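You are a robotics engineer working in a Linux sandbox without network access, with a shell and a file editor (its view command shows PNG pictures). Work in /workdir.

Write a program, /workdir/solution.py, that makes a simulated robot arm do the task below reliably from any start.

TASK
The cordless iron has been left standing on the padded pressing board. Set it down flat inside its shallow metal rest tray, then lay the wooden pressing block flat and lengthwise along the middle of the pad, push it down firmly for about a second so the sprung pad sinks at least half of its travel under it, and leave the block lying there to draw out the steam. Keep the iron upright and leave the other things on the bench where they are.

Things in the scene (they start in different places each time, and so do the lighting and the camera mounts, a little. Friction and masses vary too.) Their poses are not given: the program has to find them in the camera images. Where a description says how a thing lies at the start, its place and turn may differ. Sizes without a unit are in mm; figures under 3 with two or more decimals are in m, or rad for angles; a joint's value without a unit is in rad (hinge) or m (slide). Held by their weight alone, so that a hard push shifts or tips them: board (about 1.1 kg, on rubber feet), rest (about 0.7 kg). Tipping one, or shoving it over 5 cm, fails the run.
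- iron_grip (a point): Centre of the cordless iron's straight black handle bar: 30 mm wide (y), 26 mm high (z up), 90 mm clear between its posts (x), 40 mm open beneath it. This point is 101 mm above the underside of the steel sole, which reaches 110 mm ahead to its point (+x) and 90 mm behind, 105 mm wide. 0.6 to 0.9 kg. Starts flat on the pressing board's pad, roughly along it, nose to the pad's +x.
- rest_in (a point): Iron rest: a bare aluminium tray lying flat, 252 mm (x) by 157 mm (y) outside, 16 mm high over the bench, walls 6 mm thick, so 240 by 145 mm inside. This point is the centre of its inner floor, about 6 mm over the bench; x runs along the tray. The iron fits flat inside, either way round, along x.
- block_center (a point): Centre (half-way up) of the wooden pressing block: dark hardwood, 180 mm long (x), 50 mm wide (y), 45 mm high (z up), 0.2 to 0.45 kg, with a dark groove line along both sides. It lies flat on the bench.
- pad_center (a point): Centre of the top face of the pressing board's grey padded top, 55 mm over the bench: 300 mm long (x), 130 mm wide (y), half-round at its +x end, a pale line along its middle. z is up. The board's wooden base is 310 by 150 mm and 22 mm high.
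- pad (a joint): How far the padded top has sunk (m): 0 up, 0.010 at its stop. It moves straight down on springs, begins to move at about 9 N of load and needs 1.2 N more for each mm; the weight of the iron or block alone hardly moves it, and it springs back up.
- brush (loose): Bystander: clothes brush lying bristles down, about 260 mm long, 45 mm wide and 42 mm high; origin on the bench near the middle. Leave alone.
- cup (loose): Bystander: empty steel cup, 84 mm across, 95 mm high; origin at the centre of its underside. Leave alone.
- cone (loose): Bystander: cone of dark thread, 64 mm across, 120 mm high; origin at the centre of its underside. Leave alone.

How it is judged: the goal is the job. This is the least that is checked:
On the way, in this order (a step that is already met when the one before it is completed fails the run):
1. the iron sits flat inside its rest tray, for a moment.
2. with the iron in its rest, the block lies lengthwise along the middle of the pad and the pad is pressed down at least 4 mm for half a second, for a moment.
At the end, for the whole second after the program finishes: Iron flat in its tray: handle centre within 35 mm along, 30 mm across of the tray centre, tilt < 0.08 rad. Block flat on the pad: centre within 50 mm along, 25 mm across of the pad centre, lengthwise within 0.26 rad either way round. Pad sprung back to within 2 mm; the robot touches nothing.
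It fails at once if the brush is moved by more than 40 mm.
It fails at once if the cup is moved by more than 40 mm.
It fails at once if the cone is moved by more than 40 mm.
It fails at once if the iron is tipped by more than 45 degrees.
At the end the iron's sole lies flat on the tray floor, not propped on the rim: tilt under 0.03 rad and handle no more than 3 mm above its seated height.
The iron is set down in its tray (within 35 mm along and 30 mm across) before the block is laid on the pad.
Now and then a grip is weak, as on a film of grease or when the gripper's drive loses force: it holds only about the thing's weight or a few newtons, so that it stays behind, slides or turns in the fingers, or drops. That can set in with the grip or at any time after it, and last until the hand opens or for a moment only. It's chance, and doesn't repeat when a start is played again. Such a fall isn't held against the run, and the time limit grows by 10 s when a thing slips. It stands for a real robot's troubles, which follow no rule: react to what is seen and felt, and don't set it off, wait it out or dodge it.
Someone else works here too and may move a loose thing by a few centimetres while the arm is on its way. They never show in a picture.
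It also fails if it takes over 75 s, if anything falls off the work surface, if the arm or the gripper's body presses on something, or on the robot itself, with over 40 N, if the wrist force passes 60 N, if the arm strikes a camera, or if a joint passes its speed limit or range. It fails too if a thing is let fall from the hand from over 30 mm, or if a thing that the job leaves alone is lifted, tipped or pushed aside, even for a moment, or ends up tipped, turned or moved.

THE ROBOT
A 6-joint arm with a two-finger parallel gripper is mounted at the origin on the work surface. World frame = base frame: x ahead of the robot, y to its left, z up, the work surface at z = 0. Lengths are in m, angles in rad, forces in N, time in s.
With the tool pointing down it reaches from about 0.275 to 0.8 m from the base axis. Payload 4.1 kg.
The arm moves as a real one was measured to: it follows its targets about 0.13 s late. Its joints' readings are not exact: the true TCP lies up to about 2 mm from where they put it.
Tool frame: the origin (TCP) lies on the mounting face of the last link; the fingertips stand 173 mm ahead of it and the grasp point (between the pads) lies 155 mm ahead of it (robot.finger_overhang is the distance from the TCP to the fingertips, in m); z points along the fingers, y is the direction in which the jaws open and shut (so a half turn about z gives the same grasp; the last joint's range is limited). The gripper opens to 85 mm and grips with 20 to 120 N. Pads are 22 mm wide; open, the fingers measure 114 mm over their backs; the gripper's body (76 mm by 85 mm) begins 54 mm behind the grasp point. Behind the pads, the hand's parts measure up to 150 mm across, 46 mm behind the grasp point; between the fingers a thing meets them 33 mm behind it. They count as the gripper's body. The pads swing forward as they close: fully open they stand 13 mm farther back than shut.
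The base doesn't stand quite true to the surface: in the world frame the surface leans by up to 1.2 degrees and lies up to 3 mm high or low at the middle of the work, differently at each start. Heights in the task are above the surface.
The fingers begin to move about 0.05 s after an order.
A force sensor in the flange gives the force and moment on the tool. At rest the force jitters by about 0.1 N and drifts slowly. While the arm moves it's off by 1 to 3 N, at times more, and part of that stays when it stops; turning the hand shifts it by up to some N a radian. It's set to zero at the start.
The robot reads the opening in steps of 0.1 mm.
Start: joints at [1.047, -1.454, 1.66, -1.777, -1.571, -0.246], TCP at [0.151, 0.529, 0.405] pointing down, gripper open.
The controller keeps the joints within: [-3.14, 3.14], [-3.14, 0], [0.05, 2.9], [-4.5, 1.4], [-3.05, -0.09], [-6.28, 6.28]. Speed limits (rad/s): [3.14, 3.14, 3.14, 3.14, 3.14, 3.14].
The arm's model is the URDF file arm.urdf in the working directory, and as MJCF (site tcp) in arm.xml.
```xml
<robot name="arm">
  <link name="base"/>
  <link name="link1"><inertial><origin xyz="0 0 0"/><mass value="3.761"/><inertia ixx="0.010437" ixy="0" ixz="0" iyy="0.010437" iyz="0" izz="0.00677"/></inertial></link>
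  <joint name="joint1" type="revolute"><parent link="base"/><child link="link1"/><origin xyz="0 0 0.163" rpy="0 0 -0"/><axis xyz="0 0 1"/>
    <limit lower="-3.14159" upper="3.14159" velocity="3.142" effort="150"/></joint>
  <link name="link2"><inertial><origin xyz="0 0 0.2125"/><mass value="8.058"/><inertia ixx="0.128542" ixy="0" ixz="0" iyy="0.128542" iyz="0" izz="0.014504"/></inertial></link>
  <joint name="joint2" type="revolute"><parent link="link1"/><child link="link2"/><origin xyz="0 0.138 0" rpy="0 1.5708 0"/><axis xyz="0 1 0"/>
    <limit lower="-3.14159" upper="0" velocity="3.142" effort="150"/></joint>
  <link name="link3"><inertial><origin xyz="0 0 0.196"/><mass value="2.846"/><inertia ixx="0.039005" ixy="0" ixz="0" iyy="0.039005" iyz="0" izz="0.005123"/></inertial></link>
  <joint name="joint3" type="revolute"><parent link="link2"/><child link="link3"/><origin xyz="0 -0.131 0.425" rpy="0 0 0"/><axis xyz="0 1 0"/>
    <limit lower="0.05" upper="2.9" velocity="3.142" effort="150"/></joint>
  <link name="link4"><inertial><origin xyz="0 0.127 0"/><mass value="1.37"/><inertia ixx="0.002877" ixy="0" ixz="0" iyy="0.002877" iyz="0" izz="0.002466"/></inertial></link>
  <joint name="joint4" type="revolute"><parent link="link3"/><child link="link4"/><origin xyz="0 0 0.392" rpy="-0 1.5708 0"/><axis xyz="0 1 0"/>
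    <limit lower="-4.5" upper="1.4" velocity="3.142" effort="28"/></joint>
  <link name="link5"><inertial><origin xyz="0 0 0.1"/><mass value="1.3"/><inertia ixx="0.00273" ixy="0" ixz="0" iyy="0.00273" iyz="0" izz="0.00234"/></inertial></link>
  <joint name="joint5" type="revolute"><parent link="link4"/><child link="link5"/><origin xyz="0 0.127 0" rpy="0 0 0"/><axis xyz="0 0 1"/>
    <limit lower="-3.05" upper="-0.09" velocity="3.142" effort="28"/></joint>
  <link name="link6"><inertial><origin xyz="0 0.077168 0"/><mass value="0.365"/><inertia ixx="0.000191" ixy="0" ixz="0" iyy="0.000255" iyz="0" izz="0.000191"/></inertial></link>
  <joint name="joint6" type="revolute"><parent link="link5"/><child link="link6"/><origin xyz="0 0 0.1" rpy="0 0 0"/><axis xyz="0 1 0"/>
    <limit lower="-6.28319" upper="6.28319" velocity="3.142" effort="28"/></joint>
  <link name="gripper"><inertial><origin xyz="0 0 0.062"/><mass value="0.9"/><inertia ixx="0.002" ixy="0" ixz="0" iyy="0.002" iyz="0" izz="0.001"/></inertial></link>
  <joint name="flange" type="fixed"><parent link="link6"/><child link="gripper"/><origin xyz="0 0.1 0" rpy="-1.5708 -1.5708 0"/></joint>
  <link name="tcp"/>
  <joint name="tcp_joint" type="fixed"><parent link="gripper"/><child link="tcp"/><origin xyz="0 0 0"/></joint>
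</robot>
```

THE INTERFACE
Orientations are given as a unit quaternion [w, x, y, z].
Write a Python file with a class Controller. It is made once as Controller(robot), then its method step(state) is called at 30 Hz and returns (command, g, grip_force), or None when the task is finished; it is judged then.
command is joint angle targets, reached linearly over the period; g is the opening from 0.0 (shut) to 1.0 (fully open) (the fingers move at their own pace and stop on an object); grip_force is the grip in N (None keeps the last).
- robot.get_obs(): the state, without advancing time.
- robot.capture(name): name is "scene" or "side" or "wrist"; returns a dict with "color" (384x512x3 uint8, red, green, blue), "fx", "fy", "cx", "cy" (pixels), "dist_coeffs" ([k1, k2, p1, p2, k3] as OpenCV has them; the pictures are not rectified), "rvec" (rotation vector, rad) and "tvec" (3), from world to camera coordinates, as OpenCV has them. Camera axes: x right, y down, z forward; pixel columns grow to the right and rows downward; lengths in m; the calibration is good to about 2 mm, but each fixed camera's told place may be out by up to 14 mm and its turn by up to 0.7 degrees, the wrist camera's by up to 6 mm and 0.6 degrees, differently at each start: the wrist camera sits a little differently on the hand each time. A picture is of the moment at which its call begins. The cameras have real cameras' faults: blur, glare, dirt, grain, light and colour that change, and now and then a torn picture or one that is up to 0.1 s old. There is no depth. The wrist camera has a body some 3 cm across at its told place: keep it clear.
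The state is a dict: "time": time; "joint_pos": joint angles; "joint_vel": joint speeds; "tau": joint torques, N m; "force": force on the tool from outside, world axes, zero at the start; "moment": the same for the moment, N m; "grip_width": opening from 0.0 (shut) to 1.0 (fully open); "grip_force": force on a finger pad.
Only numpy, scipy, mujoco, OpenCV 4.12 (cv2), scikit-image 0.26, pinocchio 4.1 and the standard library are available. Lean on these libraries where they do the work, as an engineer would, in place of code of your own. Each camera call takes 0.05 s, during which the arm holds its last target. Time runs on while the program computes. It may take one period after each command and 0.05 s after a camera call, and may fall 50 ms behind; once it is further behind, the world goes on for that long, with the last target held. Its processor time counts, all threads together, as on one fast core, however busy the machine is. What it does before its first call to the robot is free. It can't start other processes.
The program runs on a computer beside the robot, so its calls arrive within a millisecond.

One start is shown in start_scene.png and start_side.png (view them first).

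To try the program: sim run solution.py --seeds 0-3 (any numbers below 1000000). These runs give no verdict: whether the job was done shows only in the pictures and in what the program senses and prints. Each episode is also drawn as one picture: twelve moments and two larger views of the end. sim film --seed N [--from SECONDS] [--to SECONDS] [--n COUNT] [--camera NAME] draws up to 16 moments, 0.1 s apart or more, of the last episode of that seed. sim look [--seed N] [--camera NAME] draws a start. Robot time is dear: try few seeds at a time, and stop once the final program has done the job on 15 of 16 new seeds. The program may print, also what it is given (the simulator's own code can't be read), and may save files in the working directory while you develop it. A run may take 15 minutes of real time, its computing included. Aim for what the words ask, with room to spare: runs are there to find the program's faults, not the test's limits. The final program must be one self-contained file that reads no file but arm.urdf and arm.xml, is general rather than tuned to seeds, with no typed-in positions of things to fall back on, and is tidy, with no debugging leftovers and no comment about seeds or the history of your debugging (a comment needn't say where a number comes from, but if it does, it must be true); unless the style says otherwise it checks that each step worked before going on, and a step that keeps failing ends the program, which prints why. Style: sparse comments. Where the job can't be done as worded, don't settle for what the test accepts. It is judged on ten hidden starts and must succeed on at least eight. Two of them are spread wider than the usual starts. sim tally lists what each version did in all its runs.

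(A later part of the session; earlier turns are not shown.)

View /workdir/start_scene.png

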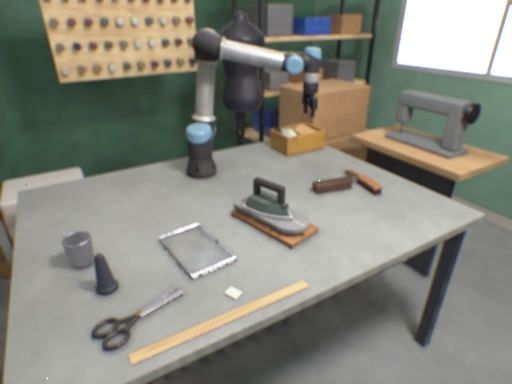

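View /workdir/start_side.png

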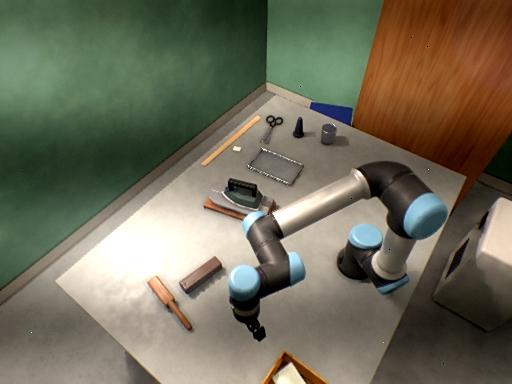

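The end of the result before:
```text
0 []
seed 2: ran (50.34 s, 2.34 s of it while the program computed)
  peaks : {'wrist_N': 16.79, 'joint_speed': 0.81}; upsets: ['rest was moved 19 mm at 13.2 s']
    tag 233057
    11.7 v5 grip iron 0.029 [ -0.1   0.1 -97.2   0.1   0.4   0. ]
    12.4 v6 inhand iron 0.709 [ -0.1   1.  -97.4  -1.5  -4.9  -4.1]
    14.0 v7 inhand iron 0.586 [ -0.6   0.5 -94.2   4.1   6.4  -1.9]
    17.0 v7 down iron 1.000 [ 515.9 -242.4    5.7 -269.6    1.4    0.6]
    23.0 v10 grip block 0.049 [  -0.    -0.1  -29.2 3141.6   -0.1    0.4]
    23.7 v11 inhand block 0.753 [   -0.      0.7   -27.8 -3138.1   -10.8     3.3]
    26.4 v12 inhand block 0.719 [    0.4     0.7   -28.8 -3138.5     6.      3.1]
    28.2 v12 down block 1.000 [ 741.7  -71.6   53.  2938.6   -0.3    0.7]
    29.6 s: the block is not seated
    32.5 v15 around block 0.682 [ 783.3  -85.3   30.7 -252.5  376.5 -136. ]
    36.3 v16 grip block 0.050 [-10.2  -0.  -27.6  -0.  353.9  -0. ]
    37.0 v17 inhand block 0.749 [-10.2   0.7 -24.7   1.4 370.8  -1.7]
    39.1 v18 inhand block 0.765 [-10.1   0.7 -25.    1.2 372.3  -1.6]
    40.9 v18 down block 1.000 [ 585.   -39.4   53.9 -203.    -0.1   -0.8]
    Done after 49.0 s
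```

```bash
cd /workdir; sim run solution.py --seeds 100-107 > f1.txt; sed 's/(forces.*limit)//' f1.txt | grep -v printed:
```

```text
seed 100: ran (43.81 s, 1.94 s of it while the program computed)
  peaks : {'wrist_N': 15.78, 'joint_speed': 0.82}
    11.8 s: the iron slid in the fingers
    Done after 42.5 s
seed 101: ran (45.39 s, 1.99 s of it while the program computed)
  peaks : {'wrist_N': 16.58, 'joint_speed': 0.82}
    24.2 s: the block slid in the fingers
    Done after 44.0 s
seed 102: ran (37.45 s, 1.9 s of it while the program computed)
  peaks : {'wrist_N': 16.7, 'joint_speed': 0.82}; upsets: ['rest was moved 26 mm at 13.5 s']
    Done after 36.1 s
seed 103: ran (37.3 s, 1.45 s of it while the program computed)
  peaks : {'wrist_N': 15.7, 'joint_speed': 0.76}; upsets: ['rest was moved 18 mm at 13.5 s']
    Done after 36.0 s
seed 104: ran (37.01 s, 1.46 s of it while the program computed)
  peaks : {'wrist_N': 15.66, 'joint_speed': 0.82}
    Done after 35.6 s
seed 105: ran (37.58 s, 1.6 s of it while the program computed)
  peaks : {'wrist_N': 16.11, 'joint_speed': 0.82}; upsets: ['rest was moved 29 mm at 13.0 s']
    Done after 36.2 s
seed 106: ran (47.19 s, 2.69 s of it while the program computed)
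  peaks : {'wrist_N': 16.3, 'joint_speed': 0.82}
    12.1 s: the iron slid in the fingers
    25.9 s: the iron is not seated
    Done after 45.9 s
seed 107: ran (38.48 s, 1.83 s of it while the program computed)
  peaks : {'wrist_N': 16.49, 'joint_speed': 0.82}
    Done after 37.2 s
seed 100 drawn, picture: /workdir/pics/film_53_100.png
seed 101 drawn, picture: /workdir/pics/film_53_101.png
seed 102 drawn, picture: /workdir/pics/film_53_102.png
seed 103 drawn, picture: /workdir/pics/film_53_103.png
seed 104 drawn, picture: /workdir/pics/film_53_104.png
seed 105 drawn, picture: /workdir/pics/film_53_105.png
seed 106 drawn, picture: /workdir/pics/film_53_106.png
seed 107 drawn, picture: /workdir/pics/film_53_107.png
8 run
```

```bash
cd /workdir; sim run solution.py --seeds 108-115 > f2.txt; sed 's/(forces.*limit)//' f2.txt | grep -v printed:; cat > ends.py <<'E'
import cv2,numpy as np,sys,re
ims=[]
for l in open(sys.argv[1]):
    m=re.match(r'seed (\d+) drawn, picture: (.*)',l)
    if m:
        im=cv2.imread(m[2])[675:];im=np.hstack([im[:,120:480],cv2.resize(im[90:390,720:1100],(570,450))]);cv2.putText(im,m[1],(10,40),0,1,(0,255,255),2);ims.append(im)
cv2.imwrite(sys.argv[2],np.vstack([np.hstack(ims[i:i+2]) for i in range(0,len(ims),2)]))
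E
python ends.py f1.txt m1.png; python ends.py f2.txt m.png
```

View /workdir/m1.png

View /workdir/m.png

```text
seed 108: ran (45.14 s, 2.04 s of it while the program computed)
  peaks : {'wrist_N': 15.64, 'joint_speed': 0.81}; upsets: ['rest was moved 27 mm at 13.2 s']
    24.3 s: the block slid in the fingers
    Done after 43.8 s
seed 109: ran (45.78 s, 1.95 s of it while the program computed)
  peaks : {'wrist_N': 16.5, 'joint_speed': 0.82}
    24.0 s: the block slipped out of the fingers
    Done after 44.4 s
seed 110: ran (38.28 s, 1.87 s of it while the program computed)
  peaks : {'wrist_N': 16.32, 'joint_speed': 0.82}
    Done after 36.9 s
seed 111: ran (38.27 s, 1.52 s of it while the program computed)
  peaks : {'wrist_N': 15.55, 'joint_speed': 0.82}
    Done after 36.9 s
seed 112: ran (36.29 s, 1.38 s of it while the program computed)
  peaks : {'wrist_N': 15.69, 'joint_speed': 0.82}
    Done after 35.0 s
seed 113: ran (36.86 s, 1.97 s of it while the program computed)
  peaks : {'wrist_N': 15.14, 'joint_speed': 0.82}
    Done after 35.5 s
seed 114: ran (36.34 s, 1.39 s of it while the program computed)
  peaks : {'wrist_N': 15.22, 'joint_speed': 0.82}
    Done after 35.0 s
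seed 115: ran (38.03 s, 1.58 s of it while the program computed)
  peaks : {'wrist_N': 16.77, 'joint_speed': 0.78}
    Done after 36.7 s
seed 108 drawn, picture: /workdir/pics/film_61_108.png
seed 109 drawn, picture: /workdir/pics/film_61_109.png
seed 110 drawn, picture: /workdir/pics/film_61_110.png
seed 111 drawn, picture: /workdir/pics/film_61_111.png
seed 112 drawn, picture: /workdir/pics/film_61_112.png
seed 113 drawn, picture: /workdir/pics/film_61_113.png
seed 114 drawn, picture: /workdir/pics/film_61_114.png
seed 115 drawn, picture: /workdir/pics/film_61_115.png
8 run
```

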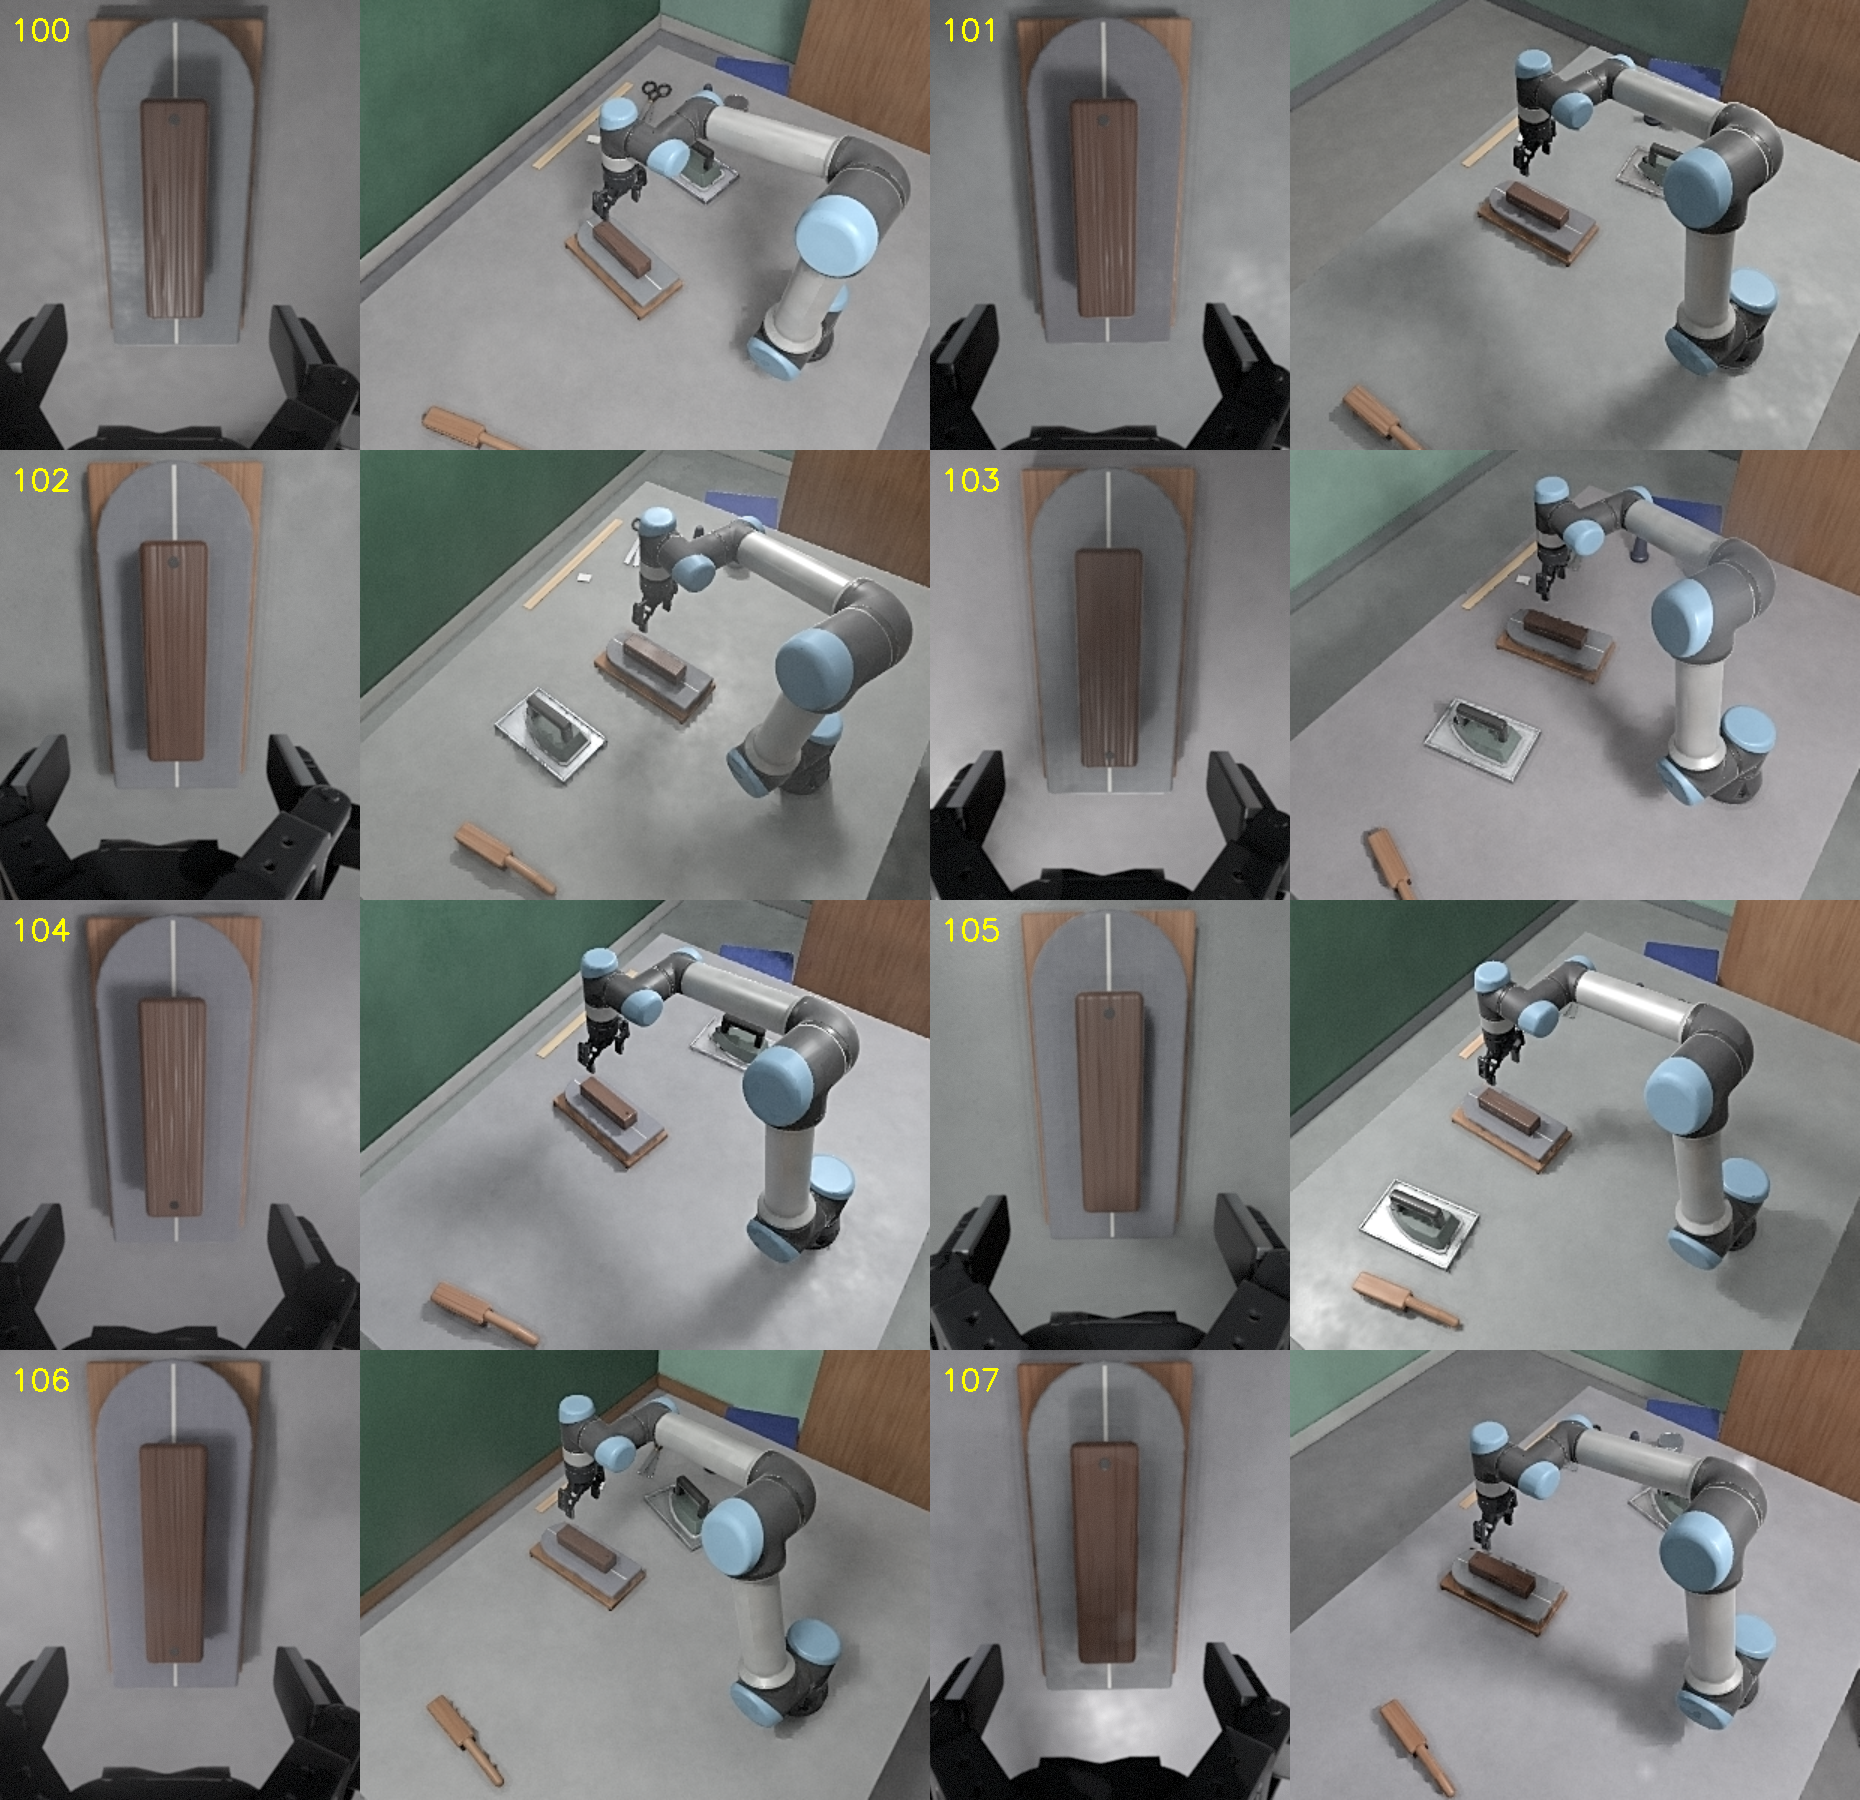

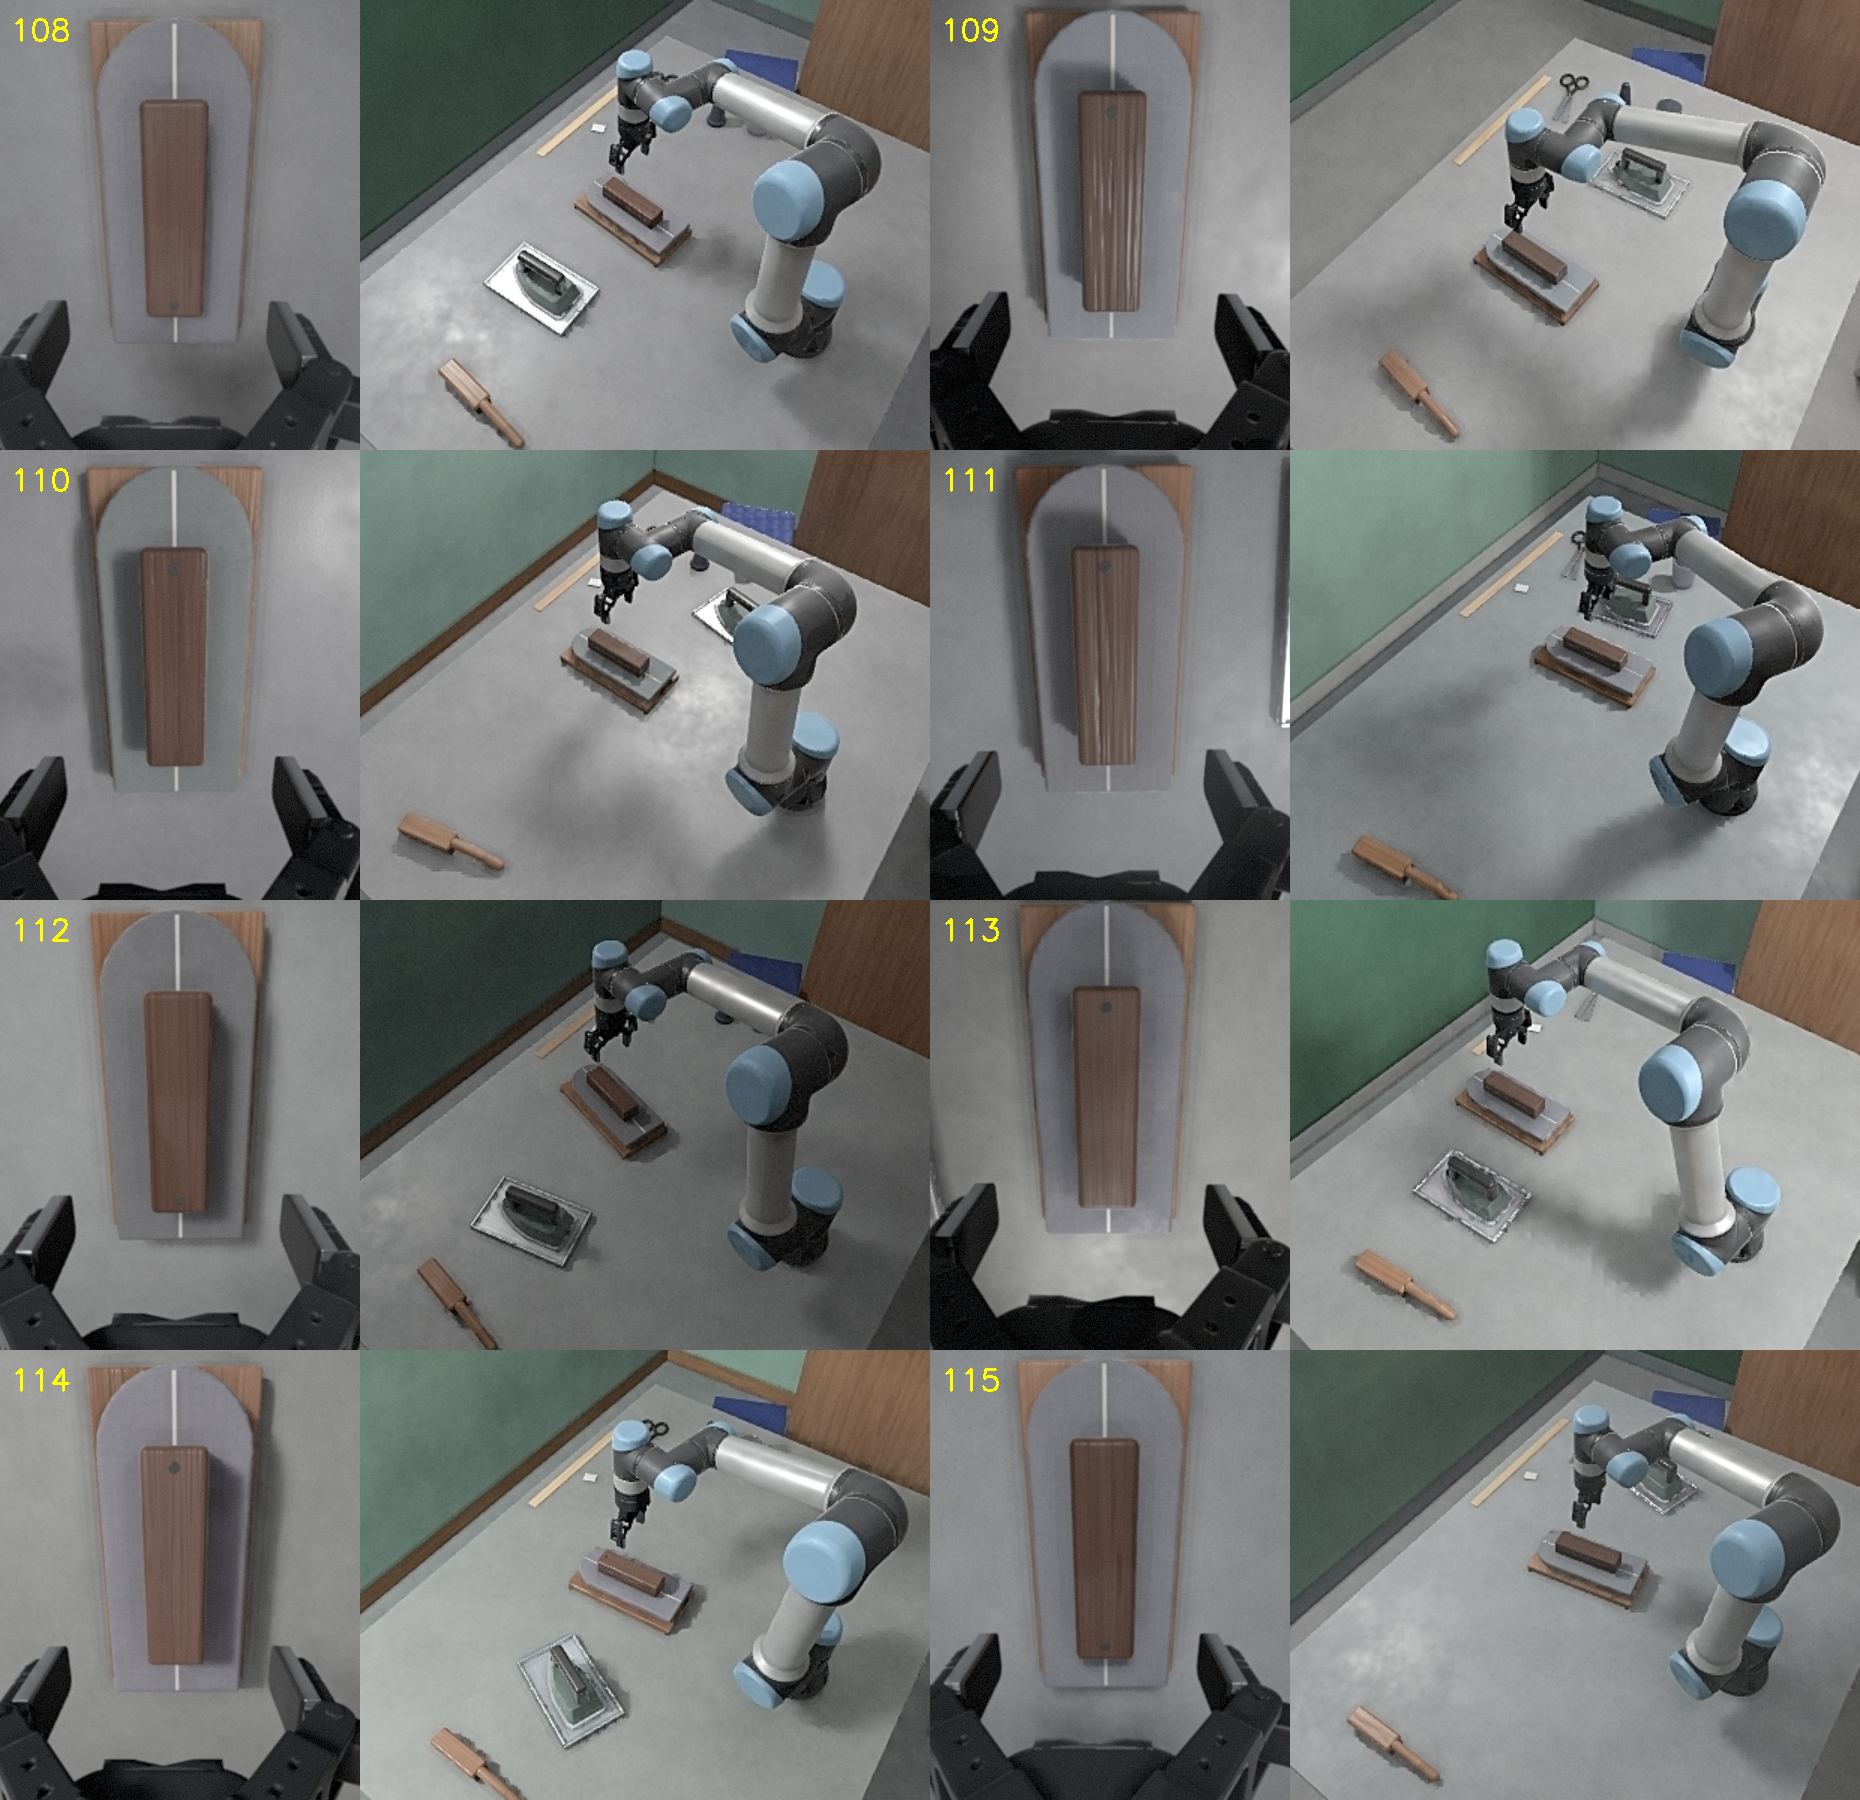

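```bash
cd /workdir; sim film --seed 106 --from 21.5 --to 29 --n 12 --camera wrist; sim film --seed 109 --from 22.6 --to 25 --n 8 --camera wrist; sim tally solution.py; grep -nE "note|seed|pickle|print" solution.py; wc -l solution.py; ls -t pics | head -2
```

```text
picture: /workdir/pics/part_1_106.png
picture: /workdir/pics/part_2_109.png
version 1, probe.py: 2 runs, on seeds 0-1; peak wrist force 0 N, highest fall 0 mm, largest shift of a thing to be left alone 0 mm
version 2, survey.py: 8 runs, on seeds 0-7; peak wrist force 2 N, highest fall 0 mm, largest shift of a thing to be left alone 0 mm
version 3, dev.py: 2 runs, on seeds 0-1; peak wrist force 12 N, highest fall 10 mm, largest shift of a thing to be left alone 0 mm
version 4, dev.py: 2 runs, on seeds 0-1; peak wrist force 3 N, highest fall 0 mm, largest shift of a thing to be left alone 0 mm
version 5, dev.py: 2 runs, on seeds 0-1; peak wrist force 16 N, highest fall 1 mm, largest shift of a thing to be left alone 0 mm
version 6, dev.py: 6 runs, on seeds 2-7; peak wrist force 17 N, highest fall 1 mm, largest shift of a thing to be left alone 0 mm
version 7, dev.py: 7 runs, on seeds 10,17,21,26-27,31,33; peak wrist force 17 N, highest fall 0 mm, largest shift of a thing to be left alone 0 mm
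version 8, faults.py: 8 runs, on seeds 0-7; peak wrist force 38 N, highest fall 47 mm, largest shift of a thing to be left alone 0 mm
version 9, faults.py: 5 runs, on seeds 0-1,4,6-7; peak wrist force 16 N, highest fall 42 mm, largest shift of a thing to be left alone 0 mm
version 10, faults.py: 2 runs, on seeds 2-3; peak wrist force 91 N, highest fall 11 mm, largest shift of a thing to be left alone 0 mm
version 11, faults.py: 1 runs, on seeds 2; peak wrist force 17 N, highest fall 1 mm, largest shift of a thing to be left alone 0 mm
version 12, solution.py as it stands: 16 runs, on seeds 100-115; peak wrist force 17 N, highest fall 1 mm, largest shift of a thing to be left alone 0 mm
574:            print(f"Giving up: {why}")
979:                print(f"{self.state['time']:.1f} s: {why}")
1019:                    print(f"Done after {self.state['time']:.1f} s")
1023 solution.py
part_2_109.png
part_1_106.png
```

View /workdir/pics/part_1_106.png

View /workdir/pics/part_2_109.png

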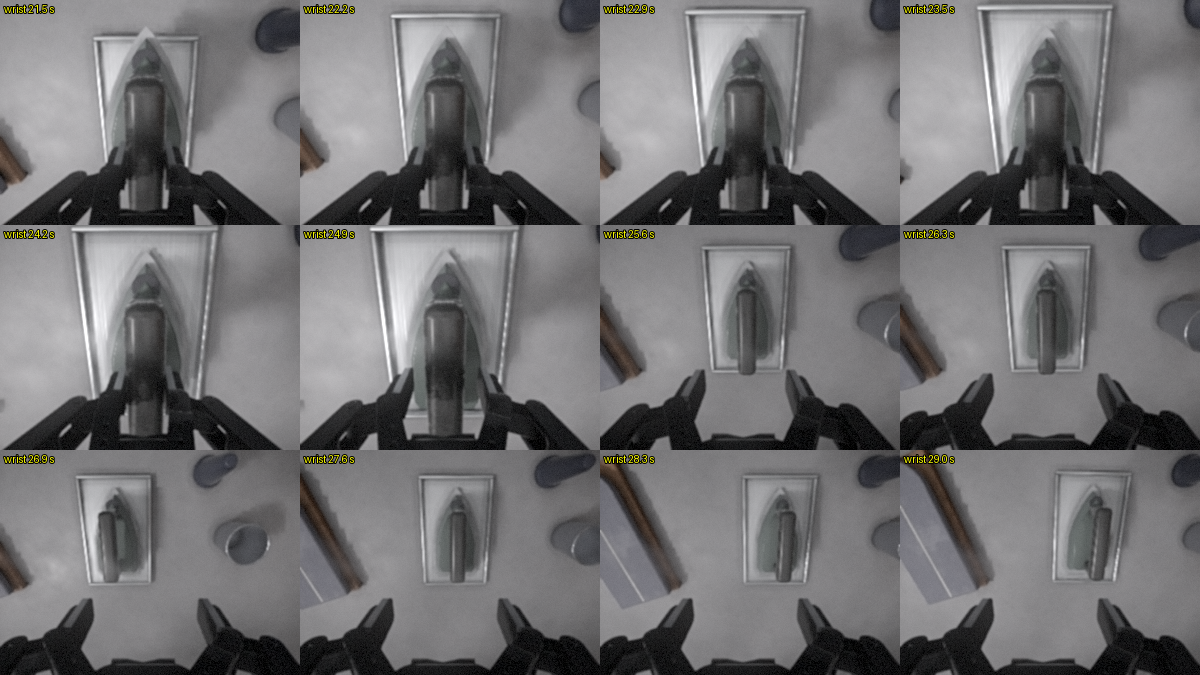

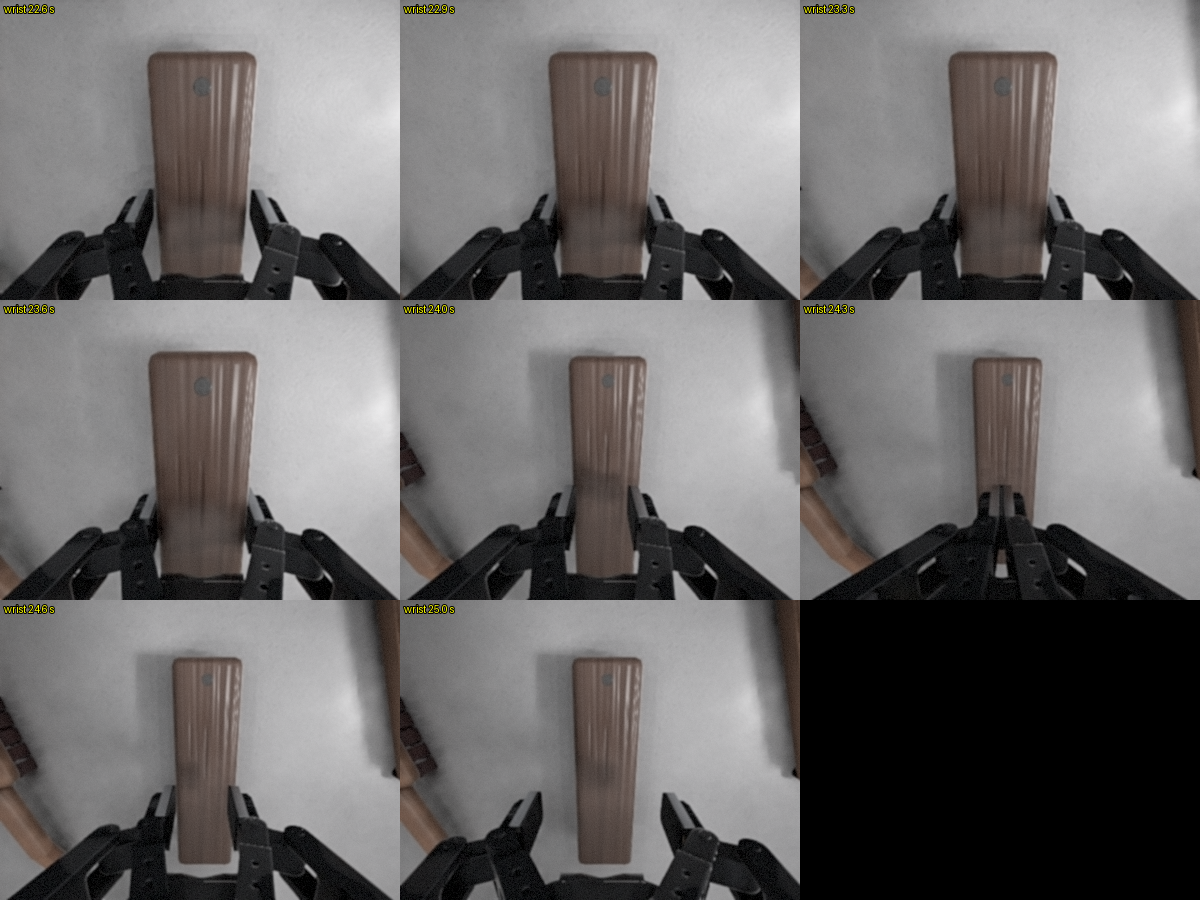

